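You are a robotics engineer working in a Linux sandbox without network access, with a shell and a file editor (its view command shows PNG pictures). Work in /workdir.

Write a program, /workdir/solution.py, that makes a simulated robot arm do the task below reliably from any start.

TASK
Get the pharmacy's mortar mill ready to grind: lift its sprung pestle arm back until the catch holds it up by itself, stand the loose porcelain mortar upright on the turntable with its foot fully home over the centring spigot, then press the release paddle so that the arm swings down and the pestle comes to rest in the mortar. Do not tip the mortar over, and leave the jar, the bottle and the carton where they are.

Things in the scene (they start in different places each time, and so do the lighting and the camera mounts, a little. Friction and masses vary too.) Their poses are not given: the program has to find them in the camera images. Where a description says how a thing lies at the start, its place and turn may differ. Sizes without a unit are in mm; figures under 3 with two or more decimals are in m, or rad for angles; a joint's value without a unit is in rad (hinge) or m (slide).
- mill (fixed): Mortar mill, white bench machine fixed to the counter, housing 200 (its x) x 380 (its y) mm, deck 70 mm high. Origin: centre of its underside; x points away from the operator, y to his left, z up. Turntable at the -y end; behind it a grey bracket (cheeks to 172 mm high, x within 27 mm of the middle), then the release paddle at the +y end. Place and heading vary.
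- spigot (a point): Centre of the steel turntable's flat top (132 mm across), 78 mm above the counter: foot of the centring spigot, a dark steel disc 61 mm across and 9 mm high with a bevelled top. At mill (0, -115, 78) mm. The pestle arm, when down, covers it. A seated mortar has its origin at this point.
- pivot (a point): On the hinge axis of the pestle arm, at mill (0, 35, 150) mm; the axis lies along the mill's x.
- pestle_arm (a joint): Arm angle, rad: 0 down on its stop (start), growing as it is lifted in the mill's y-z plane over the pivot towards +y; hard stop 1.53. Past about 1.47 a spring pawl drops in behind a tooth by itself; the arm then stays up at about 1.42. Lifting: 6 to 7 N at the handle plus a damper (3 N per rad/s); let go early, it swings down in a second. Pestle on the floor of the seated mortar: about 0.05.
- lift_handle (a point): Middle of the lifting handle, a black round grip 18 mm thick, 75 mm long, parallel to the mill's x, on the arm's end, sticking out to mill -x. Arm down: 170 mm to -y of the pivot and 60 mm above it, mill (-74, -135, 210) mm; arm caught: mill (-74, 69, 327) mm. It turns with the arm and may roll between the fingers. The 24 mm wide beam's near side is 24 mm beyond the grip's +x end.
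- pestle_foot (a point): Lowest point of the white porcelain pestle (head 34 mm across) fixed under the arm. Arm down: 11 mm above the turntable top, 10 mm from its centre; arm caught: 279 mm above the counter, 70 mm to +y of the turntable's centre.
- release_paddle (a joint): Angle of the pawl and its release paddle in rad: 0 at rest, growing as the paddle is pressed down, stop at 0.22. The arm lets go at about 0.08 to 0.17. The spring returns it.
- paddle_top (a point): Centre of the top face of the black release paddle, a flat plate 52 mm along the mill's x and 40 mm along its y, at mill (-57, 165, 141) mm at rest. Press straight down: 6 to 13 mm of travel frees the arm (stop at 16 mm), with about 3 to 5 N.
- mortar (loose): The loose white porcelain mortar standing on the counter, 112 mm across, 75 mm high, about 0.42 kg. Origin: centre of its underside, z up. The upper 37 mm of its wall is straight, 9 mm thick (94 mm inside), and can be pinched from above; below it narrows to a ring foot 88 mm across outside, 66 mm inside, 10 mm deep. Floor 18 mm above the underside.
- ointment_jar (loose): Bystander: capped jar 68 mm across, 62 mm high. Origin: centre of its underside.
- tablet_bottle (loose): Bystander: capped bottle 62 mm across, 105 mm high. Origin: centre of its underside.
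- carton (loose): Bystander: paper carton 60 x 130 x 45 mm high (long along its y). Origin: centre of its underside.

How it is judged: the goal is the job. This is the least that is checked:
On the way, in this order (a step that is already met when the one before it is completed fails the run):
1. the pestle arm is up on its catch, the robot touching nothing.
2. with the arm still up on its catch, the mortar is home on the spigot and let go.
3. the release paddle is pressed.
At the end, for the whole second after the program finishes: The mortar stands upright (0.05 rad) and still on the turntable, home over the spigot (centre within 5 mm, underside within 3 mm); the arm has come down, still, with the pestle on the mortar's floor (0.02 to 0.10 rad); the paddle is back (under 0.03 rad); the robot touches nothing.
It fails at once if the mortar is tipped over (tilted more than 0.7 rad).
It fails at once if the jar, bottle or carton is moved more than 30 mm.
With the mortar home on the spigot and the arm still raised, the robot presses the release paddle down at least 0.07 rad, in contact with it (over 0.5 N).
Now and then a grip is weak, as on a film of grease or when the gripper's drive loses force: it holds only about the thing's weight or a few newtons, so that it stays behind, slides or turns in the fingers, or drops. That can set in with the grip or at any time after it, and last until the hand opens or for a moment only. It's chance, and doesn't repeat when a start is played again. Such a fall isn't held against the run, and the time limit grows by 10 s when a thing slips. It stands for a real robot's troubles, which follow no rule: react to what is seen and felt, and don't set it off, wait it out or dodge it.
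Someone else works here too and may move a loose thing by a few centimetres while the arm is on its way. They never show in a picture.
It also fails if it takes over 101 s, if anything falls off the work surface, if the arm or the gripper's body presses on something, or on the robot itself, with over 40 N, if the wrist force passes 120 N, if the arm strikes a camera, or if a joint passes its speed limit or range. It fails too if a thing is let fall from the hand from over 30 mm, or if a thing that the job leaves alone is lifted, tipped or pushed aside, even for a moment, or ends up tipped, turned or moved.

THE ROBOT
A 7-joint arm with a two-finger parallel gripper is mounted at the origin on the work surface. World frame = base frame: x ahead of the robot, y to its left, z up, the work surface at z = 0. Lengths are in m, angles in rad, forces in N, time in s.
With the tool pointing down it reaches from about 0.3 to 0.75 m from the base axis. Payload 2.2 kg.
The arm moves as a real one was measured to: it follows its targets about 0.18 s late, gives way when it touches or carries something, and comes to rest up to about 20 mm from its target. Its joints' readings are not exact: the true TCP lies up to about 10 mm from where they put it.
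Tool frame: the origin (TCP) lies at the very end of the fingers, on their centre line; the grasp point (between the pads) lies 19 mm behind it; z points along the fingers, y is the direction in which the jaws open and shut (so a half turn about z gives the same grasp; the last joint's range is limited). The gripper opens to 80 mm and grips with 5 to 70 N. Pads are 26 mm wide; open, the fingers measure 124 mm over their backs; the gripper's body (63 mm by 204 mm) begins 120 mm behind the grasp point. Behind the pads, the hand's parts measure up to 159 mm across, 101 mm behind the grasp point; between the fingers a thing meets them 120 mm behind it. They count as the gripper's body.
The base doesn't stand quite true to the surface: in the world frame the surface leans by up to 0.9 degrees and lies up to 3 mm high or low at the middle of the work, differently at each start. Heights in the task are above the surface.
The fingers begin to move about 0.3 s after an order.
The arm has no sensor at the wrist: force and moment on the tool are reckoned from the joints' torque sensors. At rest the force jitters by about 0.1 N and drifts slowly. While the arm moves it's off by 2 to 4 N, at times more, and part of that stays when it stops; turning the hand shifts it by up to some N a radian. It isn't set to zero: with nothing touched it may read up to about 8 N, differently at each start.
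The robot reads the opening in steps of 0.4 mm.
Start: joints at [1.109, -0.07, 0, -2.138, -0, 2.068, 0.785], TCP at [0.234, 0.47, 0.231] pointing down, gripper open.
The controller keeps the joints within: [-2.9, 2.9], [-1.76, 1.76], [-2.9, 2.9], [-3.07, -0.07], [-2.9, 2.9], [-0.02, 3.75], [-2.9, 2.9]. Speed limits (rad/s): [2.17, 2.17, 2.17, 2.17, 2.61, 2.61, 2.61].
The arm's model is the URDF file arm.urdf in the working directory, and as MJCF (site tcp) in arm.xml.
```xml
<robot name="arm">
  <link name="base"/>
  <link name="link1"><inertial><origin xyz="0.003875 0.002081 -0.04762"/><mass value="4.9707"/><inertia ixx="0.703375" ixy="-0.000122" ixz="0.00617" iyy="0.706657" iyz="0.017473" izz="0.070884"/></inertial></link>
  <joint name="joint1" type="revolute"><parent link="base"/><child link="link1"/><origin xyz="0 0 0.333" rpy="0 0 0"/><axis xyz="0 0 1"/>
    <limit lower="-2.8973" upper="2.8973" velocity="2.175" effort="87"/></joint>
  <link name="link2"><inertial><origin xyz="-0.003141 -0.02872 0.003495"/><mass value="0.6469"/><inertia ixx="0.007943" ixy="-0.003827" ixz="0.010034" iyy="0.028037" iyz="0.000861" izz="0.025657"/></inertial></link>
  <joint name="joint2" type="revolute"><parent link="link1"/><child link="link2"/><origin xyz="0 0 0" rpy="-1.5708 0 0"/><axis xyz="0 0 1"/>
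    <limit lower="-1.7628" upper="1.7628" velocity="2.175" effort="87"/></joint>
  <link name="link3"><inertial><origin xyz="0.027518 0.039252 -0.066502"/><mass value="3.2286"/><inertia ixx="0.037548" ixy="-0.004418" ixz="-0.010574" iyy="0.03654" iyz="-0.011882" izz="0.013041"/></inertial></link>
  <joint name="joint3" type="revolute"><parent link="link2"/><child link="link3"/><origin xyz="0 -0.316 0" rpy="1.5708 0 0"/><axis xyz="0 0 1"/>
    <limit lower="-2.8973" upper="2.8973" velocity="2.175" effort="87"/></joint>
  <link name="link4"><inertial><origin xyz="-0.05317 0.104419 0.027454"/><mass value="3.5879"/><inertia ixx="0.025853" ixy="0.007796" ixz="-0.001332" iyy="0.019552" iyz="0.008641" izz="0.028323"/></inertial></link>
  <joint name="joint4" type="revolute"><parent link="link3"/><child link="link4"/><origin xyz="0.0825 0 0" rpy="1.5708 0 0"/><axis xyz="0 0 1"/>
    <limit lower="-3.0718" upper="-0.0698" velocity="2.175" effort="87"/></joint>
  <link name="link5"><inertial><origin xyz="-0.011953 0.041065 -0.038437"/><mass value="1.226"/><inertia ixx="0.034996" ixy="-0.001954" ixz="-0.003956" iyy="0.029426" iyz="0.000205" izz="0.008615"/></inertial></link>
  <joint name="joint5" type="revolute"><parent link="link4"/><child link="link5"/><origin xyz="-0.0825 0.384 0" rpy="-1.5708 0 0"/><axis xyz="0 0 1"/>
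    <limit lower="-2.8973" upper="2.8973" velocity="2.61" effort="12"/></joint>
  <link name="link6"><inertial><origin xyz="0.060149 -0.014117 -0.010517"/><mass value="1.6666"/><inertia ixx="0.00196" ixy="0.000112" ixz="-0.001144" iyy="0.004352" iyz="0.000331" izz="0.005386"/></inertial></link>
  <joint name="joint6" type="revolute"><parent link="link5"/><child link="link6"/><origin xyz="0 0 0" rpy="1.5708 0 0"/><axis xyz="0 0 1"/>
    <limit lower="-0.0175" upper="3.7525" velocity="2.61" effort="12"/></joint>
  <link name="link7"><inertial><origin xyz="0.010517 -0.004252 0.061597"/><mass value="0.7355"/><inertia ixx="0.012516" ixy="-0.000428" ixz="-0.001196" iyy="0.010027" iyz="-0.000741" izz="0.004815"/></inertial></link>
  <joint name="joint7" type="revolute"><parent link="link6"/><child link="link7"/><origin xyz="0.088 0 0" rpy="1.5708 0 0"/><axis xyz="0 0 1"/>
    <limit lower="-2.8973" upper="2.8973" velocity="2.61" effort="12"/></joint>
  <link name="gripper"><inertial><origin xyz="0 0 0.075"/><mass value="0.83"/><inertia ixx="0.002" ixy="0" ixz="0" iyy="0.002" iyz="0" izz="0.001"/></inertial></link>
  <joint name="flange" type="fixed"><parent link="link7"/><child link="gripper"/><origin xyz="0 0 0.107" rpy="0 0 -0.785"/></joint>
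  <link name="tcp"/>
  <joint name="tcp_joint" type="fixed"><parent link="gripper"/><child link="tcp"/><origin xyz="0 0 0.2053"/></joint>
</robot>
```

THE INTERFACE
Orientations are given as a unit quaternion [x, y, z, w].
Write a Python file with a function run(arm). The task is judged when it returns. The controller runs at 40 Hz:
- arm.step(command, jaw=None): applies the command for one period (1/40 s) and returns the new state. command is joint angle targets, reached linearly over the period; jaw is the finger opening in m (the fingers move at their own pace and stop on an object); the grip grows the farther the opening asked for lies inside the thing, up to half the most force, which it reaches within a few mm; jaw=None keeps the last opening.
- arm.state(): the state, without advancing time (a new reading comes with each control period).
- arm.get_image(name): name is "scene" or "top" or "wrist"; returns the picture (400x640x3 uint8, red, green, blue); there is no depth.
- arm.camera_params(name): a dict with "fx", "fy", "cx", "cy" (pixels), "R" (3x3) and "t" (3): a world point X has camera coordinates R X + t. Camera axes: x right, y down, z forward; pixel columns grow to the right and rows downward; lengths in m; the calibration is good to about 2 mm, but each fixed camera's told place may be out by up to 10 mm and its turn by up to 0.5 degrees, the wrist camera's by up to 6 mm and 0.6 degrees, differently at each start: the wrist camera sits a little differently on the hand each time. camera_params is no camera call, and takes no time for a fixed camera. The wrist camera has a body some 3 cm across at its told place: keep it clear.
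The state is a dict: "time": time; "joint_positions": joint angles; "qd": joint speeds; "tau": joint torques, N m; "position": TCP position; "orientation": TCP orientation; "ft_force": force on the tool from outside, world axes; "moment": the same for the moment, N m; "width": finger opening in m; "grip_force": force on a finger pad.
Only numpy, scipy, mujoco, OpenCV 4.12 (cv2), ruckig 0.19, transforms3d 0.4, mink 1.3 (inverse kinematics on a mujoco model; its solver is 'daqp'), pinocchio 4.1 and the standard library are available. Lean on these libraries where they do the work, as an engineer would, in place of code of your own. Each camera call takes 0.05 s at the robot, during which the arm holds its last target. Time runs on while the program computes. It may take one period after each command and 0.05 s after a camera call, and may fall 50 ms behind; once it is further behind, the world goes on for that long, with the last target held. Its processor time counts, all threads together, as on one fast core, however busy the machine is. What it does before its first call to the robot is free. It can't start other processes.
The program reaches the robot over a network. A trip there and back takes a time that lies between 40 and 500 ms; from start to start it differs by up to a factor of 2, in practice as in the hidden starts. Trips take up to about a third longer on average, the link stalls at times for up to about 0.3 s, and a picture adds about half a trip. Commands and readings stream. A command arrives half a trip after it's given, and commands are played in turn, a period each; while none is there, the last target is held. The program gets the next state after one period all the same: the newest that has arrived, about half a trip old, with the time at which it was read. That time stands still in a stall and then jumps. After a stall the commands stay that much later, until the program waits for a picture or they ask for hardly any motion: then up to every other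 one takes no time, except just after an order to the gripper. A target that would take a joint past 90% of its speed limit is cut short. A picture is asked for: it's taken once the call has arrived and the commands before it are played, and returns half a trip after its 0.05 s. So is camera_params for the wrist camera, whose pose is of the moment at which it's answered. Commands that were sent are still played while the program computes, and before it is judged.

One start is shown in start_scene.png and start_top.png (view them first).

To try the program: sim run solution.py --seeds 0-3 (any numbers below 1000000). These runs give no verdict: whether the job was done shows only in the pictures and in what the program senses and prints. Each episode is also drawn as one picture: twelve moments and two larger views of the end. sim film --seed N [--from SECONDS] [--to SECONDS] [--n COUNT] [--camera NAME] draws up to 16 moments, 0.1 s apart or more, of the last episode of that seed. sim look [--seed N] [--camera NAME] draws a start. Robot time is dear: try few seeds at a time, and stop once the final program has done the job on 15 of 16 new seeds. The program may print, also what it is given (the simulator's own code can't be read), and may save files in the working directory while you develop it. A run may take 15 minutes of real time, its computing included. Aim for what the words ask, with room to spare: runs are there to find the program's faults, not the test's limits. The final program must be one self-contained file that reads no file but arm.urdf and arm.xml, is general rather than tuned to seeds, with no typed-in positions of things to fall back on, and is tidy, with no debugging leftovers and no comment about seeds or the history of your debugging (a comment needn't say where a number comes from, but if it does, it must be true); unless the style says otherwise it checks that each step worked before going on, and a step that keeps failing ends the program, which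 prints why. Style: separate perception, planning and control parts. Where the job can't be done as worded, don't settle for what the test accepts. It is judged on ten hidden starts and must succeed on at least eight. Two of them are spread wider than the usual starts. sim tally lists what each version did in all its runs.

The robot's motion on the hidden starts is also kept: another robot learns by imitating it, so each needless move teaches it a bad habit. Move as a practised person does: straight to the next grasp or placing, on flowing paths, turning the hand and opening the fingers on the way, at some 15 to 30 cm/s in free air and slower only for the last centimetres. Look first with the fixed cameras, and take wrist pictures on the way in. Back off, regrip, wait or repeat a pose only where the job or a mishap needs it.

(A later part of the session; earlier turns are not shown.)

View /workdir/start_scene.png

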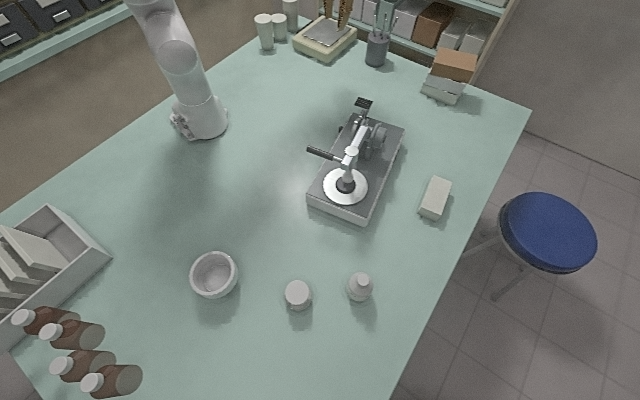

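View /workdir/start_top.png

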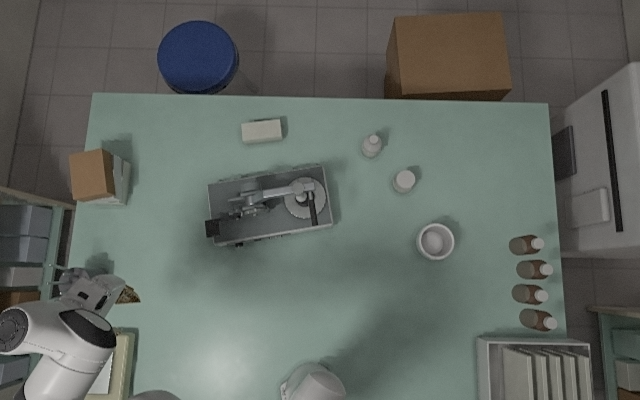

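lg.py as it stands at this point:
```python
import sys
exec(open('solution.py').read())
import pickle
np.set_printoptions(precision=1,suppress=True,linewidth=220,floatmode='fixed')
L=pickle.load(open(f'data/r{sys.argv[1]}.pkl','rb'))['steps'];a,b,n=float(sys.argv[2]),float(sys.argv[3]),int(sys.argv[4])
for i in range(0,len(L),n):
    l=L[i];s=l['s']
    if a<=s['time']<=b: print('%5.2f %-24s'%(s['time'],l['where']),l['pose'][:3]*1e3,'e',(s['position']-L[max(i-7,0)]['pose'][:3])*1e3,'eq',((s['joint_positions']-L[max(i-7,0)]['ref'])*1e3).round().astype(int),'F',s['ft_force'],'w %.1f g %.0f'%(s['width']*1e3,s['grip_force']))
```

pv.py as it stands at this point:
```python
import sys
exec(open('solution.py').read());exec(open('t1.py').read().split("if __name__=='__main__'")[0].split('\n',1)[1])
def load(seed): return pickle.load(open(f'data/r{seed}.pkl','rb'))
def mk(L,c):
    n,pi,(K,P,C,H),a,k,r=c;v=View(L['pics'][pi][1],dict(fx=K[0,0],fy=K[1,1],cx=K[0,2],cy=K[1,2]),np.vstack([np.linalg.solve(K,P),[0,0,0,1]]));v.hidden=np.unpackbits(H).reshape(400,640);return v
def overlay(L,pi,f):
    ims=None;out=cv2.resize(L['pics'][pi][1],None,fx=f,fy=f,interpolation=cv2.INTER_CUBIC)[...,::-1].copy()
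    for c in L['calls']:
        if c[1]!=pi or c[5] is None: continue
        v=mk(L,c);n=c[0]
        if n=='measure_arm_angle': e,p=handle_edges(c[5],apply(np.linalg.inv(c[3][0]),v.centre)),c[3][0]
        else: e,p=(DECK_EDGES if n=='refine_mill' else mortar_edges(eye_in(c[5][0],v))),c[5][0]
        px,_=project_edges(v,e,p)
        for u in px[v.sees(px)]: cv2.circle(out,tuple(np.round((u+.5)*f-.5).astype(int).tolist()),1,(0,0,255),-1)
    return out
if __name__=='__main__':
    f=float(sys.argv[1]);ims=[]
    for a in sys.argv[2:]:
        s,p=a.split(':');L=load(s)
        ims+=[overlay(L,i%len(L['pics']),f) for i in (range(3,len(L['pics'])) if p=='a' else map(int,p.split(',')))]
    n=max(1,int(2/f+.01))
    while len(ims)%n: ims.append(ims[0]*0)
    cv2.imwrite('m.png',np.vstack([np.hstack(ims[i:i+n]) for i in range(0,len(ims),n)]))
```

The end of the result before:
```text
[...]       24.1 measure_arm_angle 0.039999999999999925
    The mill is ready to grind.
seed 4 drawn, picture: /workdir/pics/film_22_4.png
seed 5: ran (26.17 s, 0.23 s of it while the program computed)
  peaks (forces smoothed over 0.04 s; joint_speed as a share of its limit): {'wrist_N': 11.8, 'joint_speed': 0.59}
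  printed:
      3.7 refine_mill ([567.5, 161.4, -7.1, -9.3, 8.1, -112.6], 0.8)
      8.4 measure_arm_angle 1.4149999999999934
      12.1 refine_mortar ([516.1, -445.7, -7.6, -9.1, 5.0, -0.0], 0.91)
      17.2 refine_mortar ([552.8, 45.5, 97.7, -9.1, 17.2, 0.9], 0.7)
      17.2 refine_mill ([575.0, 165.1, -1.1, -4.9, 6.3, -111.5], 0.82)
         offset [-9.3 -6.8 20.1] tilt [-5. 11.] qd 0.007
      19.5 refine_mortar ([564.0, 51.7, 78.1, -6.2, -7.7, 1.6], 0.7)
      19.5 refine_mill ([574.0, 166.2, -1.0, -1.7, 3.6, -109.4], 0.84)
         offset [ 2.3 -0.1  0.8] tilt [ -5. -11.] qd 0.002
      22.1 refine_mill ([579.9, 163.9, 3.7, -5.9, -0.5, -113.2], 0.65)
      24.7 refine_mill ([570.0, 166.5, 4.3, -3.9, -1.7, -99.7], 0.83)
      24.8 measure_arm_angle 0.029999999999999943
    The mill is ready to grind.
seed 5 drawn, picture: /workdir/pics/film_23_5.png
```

```bash
cd /workdir; python lg.py 8 13 15.2 4; python lg.py 4 15 19 4; python lg.py 5 17 19.6 4;  python lg.py 5 21.6 25 5; python pv.py 1 4:a
```

View /workdir/m.png

```text
13.08 grasp_mortar:907         [ 312.3 -457.8   40.9] e [ 1.6  2.1 -0.5] eq [ 4  0 -1 -2  3  1 -7] F [1.1 8.3 1.7] w 34.1 g 0
13.17 grasp_mortar:912         [ 312.3 -457.8   40.9] e [ 1.2  1.9 -1.7] eq [ 4  2 -1 -2  3  3 -7] F [1.7 8.6 1.4] w 34.1 g 0
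13.28 grasp_mortar:912         [ 312.3 -457.8   40.9] e [ 0.7  1.5 -2.1] eq [ 4  3 -2 -2  3  4 -6] F [2.2 8.7 1.5] w 30.6 g 0
13.38 grasp_mortar:912         [ 312.3 -457.8   40.9] e [ 0.1  1.0 -2.1] eq [ 3  3 -2 -2  3  4 -6] F [2.1 8.1 1.6] w 21.5 g 0
13.47 grasp_mortar:912         [ 312.3 -457.8   40.9] e [-0.0  0.9 -2.1] eq [ 2  3 -2 -2  3  4 -6] F [2.6 7.9 2.1] w 12.7 g 0
13.57 grasp_mortar:912         [ 312.3 -457.8   40.9] e [-0.2  0.7 -2.1] eq [ 2  3 -2 -2  2  4 -6] F [2.4 8.1 2.8] w 7.7 g 34
13.68 carry_mortar:931         [ 312.3 -457.8   41.7] e [-0.2  0.7 -2.1] eq [ 2  3 -2 -2  2  4 -6] F [2.4 8.2 2.5] w 7.7 g 34
13.78 carry_mortar:931         [ 312.3 -457.8   47.3] e [-0.2  0.8 -2.1] eq [ 2  3 -2 -2  2  4 -6] F [2.0 8.1 2.1] w 8.8 g 8
13.88 carry_mortar:931         [ 312.3 -457.8   60.6] e [-0.1  0.5 -3.0] eq [ 2  5 -2 -2  2  7 -5] F [1.6 7.7 0.4] w 8.8 g 7
13.98 carry_mortar:931         [ 312.6 -457.2   81.4] e [ 0.6 -1.0 -4.3] eq [ 1  9 -2 -3  1 17 -5] F [ 1.5  8.7 -0.3] w 8.4 g 7
14.07 carry_mortar:931         [ 313.6 -454.5  105.8] e [ 0.7 -1.8 -6.2] eq [ 1 13 -2 -3  0 22 -4] F [0.3 9.3 0.1] w 8.4 g 7
14.18 carry_mortar:931         [ 316.6 -447.0  128.1] e [ 0.3 -3.0 -5.0] eq [-1 10 -2 -3 -1 22 -4] F [1.7 8.0 1.7] w 3.5 g 0
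14.28 carry_mortar:931         [ 317.7 -444.2  134.9] e [-1.0 -6.2  2.0] eq [-6  0 -2  2 -2 11 -7] F [1.3 6.2 4.3] w 0.4 g 0
14.38 return_to_mortar:1001    [ 317.7 -444.2  135.7] e [-2.1 -7.7  9.0] eq [ -9 -12  -2   6  -2  -1  -9] F [3.0 8.0 4.2] w 0.4 g 0
14.48 return_to_mortar:1001    [ 317.7 -444.2  141.3] e [ 0.7 -3.1 20.7] eq [  1 -37  -2   6  -2 -22   0] F [ 2.9 10.3  6.1] w 0.4 g 0
14.56 return_to_mortar:1001    [ 317.6 -444.4  154.6] e [ 1.1 -2.1 18.4] eq [  2 -33  -2   4  -3 -19   1] F [2.3 9.0 3.5] w 0.4 g 0
14.69 return_to_mortar:1001    [ 317.3 -445.2  173.8] e [-0.2 -0.3  5.8] eq [  3 -14  -2  -3  -4  -2   3] F [2.7 8.2 2.0] w 0.4 g 0
14.75 return_to_mortar:1001    [ 316.6 -447.2  194.4] e [-0.4  0.5 -8.0] eq [  4   5  -2 -17  -7  27   7] F [2.7 8.0 1.0] w 2.1 g 0
14.88 return_to_mortar:1001    [ 315.3 -451.1  211.1] e [ -0.8   1.0 -12.8] eq [  4  14  -2 -18  -6  30  12] F [ 1.4  8.6 -0.3] w 13.0 g 0
14.98 return_to_mortar:1001    [ 313.4 -456.3  219.2] e [ -1.3   0.5 -11.0] eq [  3  10  -2 -17  -5  25  12] F [1.1 8.7 3.1] w 23.6 g 0
15.08 return_to_mortar:1001    [ 312.5 -459.0  220.0] e [-1.2  2.2 -8.2] eq [  4   1  -2 -20  -4  21  14] F [1.6 6.9 4.0] w 32.0 g 0
15.19 wrist_view:796           [ 312.5 -459.2  220.0] e [-1.1  2.9 -0.9] eq [  4  -7  -2 -11  -2   3  14] F [1.2 8.0 5.7] w 33.8 g 0
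15.02 carry_mortar:931         [499.7  11.2 154.7] e [-3.1 -2.0 -0.1] eq [ -3  -1  -1   1  -1 -11  -4] F [-1.1  2.6 -6.7] w 9.2 g 34
15.12 carry_mortar:931         [499.0  14.3 149.5] e [-3.5 -1.7 -0.1] eq [ -2  -2  -1  -1   0 -11  -3] F [-0.2  2.0 -6.6] w 9.2 g 34
15.21 carry_mortar:931         [498.9  14.9 146.5] e [-4.2 -1.8  1.3] eq [ -3  -7  -1  -2   1 -14  -4] F [-0.3  2.7 -6.1] w 9.2 g 34
15.32 carry_mortar:931         [498.9  14.9 145.9] e [-4.9  0.3  0.1] eq [  2  -7  -1  -6   1 -10   0] F [-0.5  3.4 -7.3] w 9.2 g 34
15.41 lower_mortar:960         [498.9  14.9 145.9] e [-4.8  0.7 -1.5] eq [ 2 -4 -1 -7  1 -6  0] F [-1.4  3.3 -6.2] w 9.2 g 34
15.77 lower_mortar:968         [498.9  14.9 145.9] e [-2.3  0.9 -2.3] eq [ 2  1 -1 -4  1  0  0] F [-1.1  3.5 -5.5] w 9.2 g 34
15.88 lower_mortar:968         [499.8  15.0 145.1] e [-1.6  0.9 -1.6] eq [ 2  1 -1 -3  1  0  0] F [-1.4  3.1 -5.0] w 9.2 g 34
15.95 lower_mortar:968         [503.3  15.6 142.1] e [-1.5  0.9 -1.5] eq [ 2  1 -1 -3  1  0  0] F [-1.3  3.2 -5.3] w 9.2 g 34
15.98 lower_mortar:968         [506.9  16.2 139.0] e [-3.1  0.6 -0.1] eq [ 3 -4 -1 -4 -1 -6  2] F [-1.4  3.3 -5.4] w 9.2 g 34
16.18 lower_mortar:968         [508.2  16.4 137.9] e [-3.3 -1.3  0.7] eq [ 0 -6 -1 -4 -4 -8  5] F [-3.1  3.4 -5.8] w 9.2 g 34
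16.25 lower_mortar:969         [508.3  16.4 137.9] e [-3.9 -3.0  1.0] eq [ -2  -7  -1  -4  -7 -11   8] F [-3.8  2.6 -6.7] w 9.2 g 34
16.36 lower_mortar:969         [508.3  16.4 137.9] e [-1.1 -4.0 -1.9] eq [-6  3 -1 -1 -5  0  7] F [-2.8  1.8 -6.9] w 9.2 g 34
16.47 lower_mortar:969         [508.3  16.4 137.9] e [ 0.2 -4.1 -2.9] eq [-6  7 -1  0 -4  4  6] F [-3.1  2.4 -5.8] w 9.2 g 34
16.57 lower_mortar:969         [508.3  16.4 137.9] e [ 1.0 -4.1 -2.3] eq [-6  7 -1  2 -4  4  6] F [-2.6  3.0 -6.0] w 9.2 g 34
16.68 lower_mortar:969         [508.3  16.4 137.9] e [ 1.9 -4.1 -1.5] eq [-6  7 -1  4 -4  4  6] F [-2.3  2.8 -6.0] w 9.2 g 34
16.77 lower_mortar:969         [508.3  16.4 137.9] e [ 2.6 -3.8 -0.9] eq [-6  7 -1  5 -4  4  5] F [-2.1  2.6 -6.4] w 9.2 g 34
16.84 lower_mortar:969         [508.3  16.4 137.9] e [ 2.9 -3.3 -0.4] eq [-5  6 -1  5 -4  4  5] F [-2.2  2.6 -6.5] w 9.2 g 34
16.98 lower_mortar:969         [508.3  16.4 137.9] e [ 3.3 -1.9  1.0] eq [-2  3 -1  5 -4  4  4] F [-2.8  2.3 -6.2] w 9.2 g 34
17.06 lower_mortar:971         [508.3  16.4 137.8] e [ 3.3 -1.1  1.8] eq [-1  1 -1  5 -3  2  4] F [-2.8  2.8 -6.3] w 9.2 g 34
17.18 lower_mortar:971         [508.3  16.4 136.7] e [ 2.9 -0.4  2.6] eq [ 0  0 -1  5 -2  0  3] F [-3.2  2.7 -6.0] w 9.2 g 34
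17.27 lower_mortar:971         [508.3  16.4 133.2] e [2.6 0.1 3.0] eq [ 1 -2 -1  5 -2 -2  2] F [-2.7  2.4 -6.3] w 9.2 g 34
17.36 lower_mortar:971         [508.3  16.4 128.3] e [2.4 0.3 4.6] eq [ 2 -4 -1  7 -1 -6  1] F [-2.4  2.9 -6.0] w 9.2 g 34
17.45 lower_mortar:971         [508.3  16.4 124.0] e [1.3 0.3 7.8] eq [  2 -11  -1   9  -1 -17   1] F [-1.5  3.0 -5.5] w 9.2 g 34
17.55 lower_mortar:971         [508.3  16.4 122.1] e [-0.7  0.3  9.2] eq [  2 -17  -1   7  -1 -24   1] F [-1.5  3.7 -5.4] w 9.2 g 34
17.67 lower_mortar:971         [508.3  16.4 121.9] e [-1.8  0.6  6.3] eq [  2 -14   0   2  -1 -19   0] F [-0.6  4.1 -6.1] w 9.2 g 34
17.76 lower_mortar:973         [508.3  16.4 121.9] e [-2.2  1.0  2.7] eq [  2  -8   1  -1   0 -11   0] F [-1.1  3.6 -3.6] w 9.2 g 34
17.86 let_go_of_mortar:980     [508.3  16.4 121.9] e [-0.8  1.4  2.8] eq [ 2 -7  1 -1  0 -6  0] F [-0.5  4.0 -4.7] w 9.2 g 34
17.96 let_go_of_mortar:980     [508.3  16.4 121.9] e [-0.7  1.6  2.8] eq [ 2 -7  1 -1  0 -5  0] F [-0.4  4.0 -4.9] w 9.2 g 34
18.07 let_go_of_mortar:980     [508.3  16.4 121.9] e [-1.0  1.6  2.6] eq [ 2 -7  1 -1  0 -5  0] F [-0.6  3.2 -2.7] w 9.2 g 34
18.17 let_go_of_mortar:980     [508.3  16.4 121.9] e [-1.0  1.6  2.6] eq [ 2 -7  1 -1  0 -5  0] F [-0.5  3.0 -2.2] w 9.2 g 34
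18.27 let_go_of_mortar:980     [508.3  16.4 121.9] e [-1.0  1.6  2.5] eq [ 2 -7  1 -1  0 -5  0] F [-0.5  2.9 -2.1] w 9.2 g 34
18.36 let_go_of_mortar:980     [508.3  16.4 121.9] e [-1.0  1.6  2.6] eq [ 2 -7  1 -1  0 -5  0] F [ 0.1  3.6 -2.6] w 10.2 g 11
18.48 let_go_of_mortar:980     [508.3  16.4 121.9] e [-0.3  1.7  2.7] eq [ 2 -7  2 -1  0 -3  0] F [-0.6  4.2 -0.8] w 19.4 g 0
18.87 run:776                  [508.2  16.4 122.2] e [0.4 1.9 2.9] eq [ 2 -7  2 -1  0 -1  0] F [-0.9  3.5 -0.9] w 34.1 g 0
18.97 run:776                  [508.2  16.5 126.1] e [0.4 1.9 2.9] eq [ 2 -7  2 -1  0 -1  0] F [-0.9  3.6 -0.9] w 34.1 g 0
17.32 lower_mortar:968         [504.6  42.8 143.3] e [-1.0 -1.0 -1.8] eq [ 2  2 -2 -1 -3  0  0] F [ 2.3 -8.1 -3.1] w 7.7 g 34
17.43 lower_mortar:968         [506.5  43.8 141.1] e [-1.0 -0.9 -1.8] eq [ 2  2 -2 -1 -3  0  0] F [ 2.3 -8.1 -3.0] w 7.7 g 34
17.49 lower_mortar:968         [509.9  45.6 137.3] e [-1.4 -1.1 -1.3] eq [ 1  1 -2 -2 -3 -1  0] F [ 2.2 -8.1 -3.1] w 7.7 g 34
17.62 lower_mortar:968         [512.3  47.0 134.4] e [-2.6 -1.8  0.8] eq [-1 -6 -1 -4 -3 -6 -2] F [ 1.5 -8.3 -3.0] w 7.7 g 34
17.73 lower_mortar:968         [512.7  47.2 134.0] e [-2.5 -1.7  1.7] eq [-1 -8 -1 -5 -3 -6 -2] F [ 2.6 -8.3 -3.6] w 7.7 g 34
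17.82 lower_mortar:969         [512.7  47.2 134.0] e [-1.1 -0.8 -0.0] eq [ 0 -2  0 -2 -3 -1 -1] F [ 2.4 -7.8 -5.2] w 7.7 g 34
17.92 lower_mortar:971         [512.7  47.2 133.8] e [ 0.4  0.2 -2.1] eq [ 1  5  0  1 -2  4  0] F [ 3.6 -8.1 -6.1] w 7.7 g 34
18.02 lower_mortar:971         [512.7  47.2 132.2] e [ 0.7  0.3 -1.9] eq [ 1  5  0  1 -1  4  0] F [ 3.4 -8.2 -5.7] w 7.7 g 34
18.12 lower_mortar:971         [512.7  47.2 128.1] e [ 1.2  0.4 -1.2] eq [ 1  5  0  3 -1  3  0] F [ 3.3 -8.8 -5.6] w 7.7 g 34
18.22 lower_mortar:971         [512.7  47.2 123.2] e [1.2 0.4 1.0] eq [ 1  1  0  5 -1 -3  0] F [ 2.8 -9.0 -5.3] w 7.7 g 34
18.32 lower_mortar:971         [512.7  47.2 119.4] e [1.0 0.4 3.6] eq [  1  -3   0   7  -1 -10   0] F [ 3.2 -8.1 -4.7] w 7.7 g 34
18.42 lower_mortar:971         [512.7  47.2 118.0] e [0.8 0.4 4.3] eq [  1  -5   0   6  -1 -11   0] F [ 3.3 -7.8 -4.9] w 7.7 g 34
18.52 lower_mortar:973         [512.7  47.2 118.0] e [0.3 0.4 2.2] eq [ 1 -2  0  4 -1 -6 -1] F [ 2.6 -8.2 -3.0] w 7.7 g 34
18.62 let_go_of_mortar:980     [512.7  47.2 118.0] e [0.9 0.5 2.2] eq [ 1 -2  0  3 -1 -4 -1] F [ 1.3 -8.0 -0.6] w 7.7 g 34
18.72 let_go_of_mortar:980     [512.7  47.2 118.0] e [0.9 0.5 2.2] eq [ 1 -2  0  3 -1 -4  0] F [ 1.1 -8.0 -0.2] w 7.7 g 34
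18.81 let_go_of_mortar:980     [512.7  47.2 118.0] e [0.8 0.5 2.2] eq [ 1 -2  0  3 -1 -4  0] F [ 1.4 -8.1  0.0] w 7.7 g 34
18.93 let_go_of_mortar:980     [512.7  47.2 118.0] e [0.8 0.5 2.1] eq [ 1 -2  0  3 -1 -4  0] F [ 1.9 -8.0  0.4] w 7.7 g 34
19.02 let_go_of_mortar:980     [512.7  47.2 118.0] e [0.7 0.5 2.1] eq [ 1 -2  0  3 -1 -4  0] F [ 2.4 -7.9  0.0] w 7.7 g 26
19.11 let_go_of_mortar:980     [512.7  47.2 118.0] e [0.7 0.6 1.8] eq [ 1 -2  0  2 -1 -3  0] F [ 3.2 -8.0 -0.7] w 13.0 g 0
19.49 run:776                  [512.7  47.2 118.0] e [1.2 0.6 1.5] eq [ 1 -1  0  2 -1  0  0] F [ 2.9 -7.6 -0.3] w 33.8 g 0
19.59 run:776                  [512.7  47.2 119.5] e [1.2 0.6 1.4] eq [ 1 -1  0  2 -1  0  0] F [ 3.0 -7.6 -0.3] w 34.1 g 0
21.68 run:776                  [543.7 327.3 173.9] e [ 0.1  2.6 10.1] eq [ -2  -3   2  22  10 -21   2] F [ 5.8 -5.7 -0.5] w 0.4 g 0
21.80 run:776                  [543.8 327.3 172.7] e [5.6 3.1 6.8] eq [ -6  10   2  34   7 -15  -3] F [ 5.4 -5.0 -2.2] w 0.4 g 0
22.20 release_arm:1019         [544.0 327.2 172.2] e [ 0.8  3.1 -1.0] eq [-1  7  3  9  2  0 -2] F [ 4.9 -5.0 -1.9] w 0.4 g 0
22.33 release_arm:1019         [545.6 326.8 167.3] e [-0.1  3.2  0.3] eq [ 0  3  3  5  2  0 -2] F [ 4.9 -4.4 -1.5] w 0.4 g 0
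22.46 release_arm:1019         [547.5 326.2 157.9] e [-1.6  2.9  1.8] eq [ 1 -2  3  2  2 -3 -2] F [ 4.8 -4.9 -0.7] w 0.4 g 0
22.58 release_arm:1019         [548.7 325.9 148.0] e [-3.0  2.5  3.1] eq [ 2 -6  3  0  1 -6 -1] F [ 3.2 -5.1 -0.6] w 0.4 g 0
22.70 release_arm:1019         [549.3 325.7 138.0] e [-2.7  2.0  2.3] eq [ 1 -4  4  0  1 -6 -2] F [ 4.4 -4.4 -1.6] w 0.4 g 0
22.83 release_arm:1019         [549.5 325.6 129.4] e [-2.1  2.3  2.0] eq [ 1 -2  4  3  1 -6 -3] F [ 2.0 -3.1  3.4] w 0.4 g 3
22.96 release_arm:1019         [549.5 325.5 126.5] e [-2.6  3.2  7.6] eq [  2  -9   4   6   3 -14  -3] F [ 3.5 -4.5  0.8] w 0.4 g 0
23.02 release_arm:1020         [549.5 325.5 126.5] e [-2.4  3.4  9.5] eq [  2 -12   4   5   3 -15  -4] F [ 3.7 -4.3  1.7] w 0.4 g 2
23.19 release_arm:1020         [549.5 325.5 126.5] e [-2.1  3.8  5.1] eq [ 2 -9  4 -1  2 -4 -1] F [ 2.4 -5.1  2.0] w 0.4 g 1
23.32 release_arm:1020         [549.5 325.5 126.5] e [-2.1  3.7  5.0] eq [ 2 -9  4 -1  2 -4 -1] F [ 2.6 -4.4  2.3] w 0.4 g 2
23.44 release_arm:1021         [549.5 325.5 128.0] e [-2.1  3.7  5.0] eq [ 2 -9  4 -1  2 -4 -1] F [ 2.7 -4.5  2.6] w 0.4 g 2
23.58 release_arm:1021         [549.5 325.6 138.2] e [-2.2  3.7  4.7] eq [ 2 -9  4 -1  2 -3 -1] F [ 2.7 -4.5  2.6] w 0.4 g 2
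23.71 release_arm:1021         [549.5 325.7 155.5] e [-1.9  3.8 -0.4] eq [ 2 -4  4 -7  1  8  1] F [ 1.6 -5.6  0.4] w 0.4 g 1
23.83 release_arm:1021         [549.5 325.8 170.7] e [-0.9  3.1 -5.4] eq [  1   2   3 -11  -1  18   8] F [ 4.0 -7.7 -2.0] w 0.4 g 1
23.96 release_arm:1021         [549.5 325.8 176.2] e [ 1.6  1.4 -3.5] eq [ -1   0   1 -10  -3  18   8] F [ 3.3 -6.7 -2.1] w 0.4 g 0
24.07 release_arm:1024         [549.5 325.8 176.4] e [2.5 0.9 1.3] eq [-1 -4  1 -4 -3 10  6] F [ 3.2 -7.1 -0.6] w 0.4 g 0
24.21 release_arm:1024         [549.5 325.8 176.4] e [2.7 0.7 4.1] eq [-1 -6  1  1 -3  5  5] F [ 2.5 -7.4 -1.3] w 0.4 g 0
24.32 release_arm:1024         [549.5 325.8 176.4] e [2.6 0.7 3.6] eq [-1 -5  1  1 -3  4  5] F [ 2.7 -7.3 -1.4] w 0.4 g 0
```

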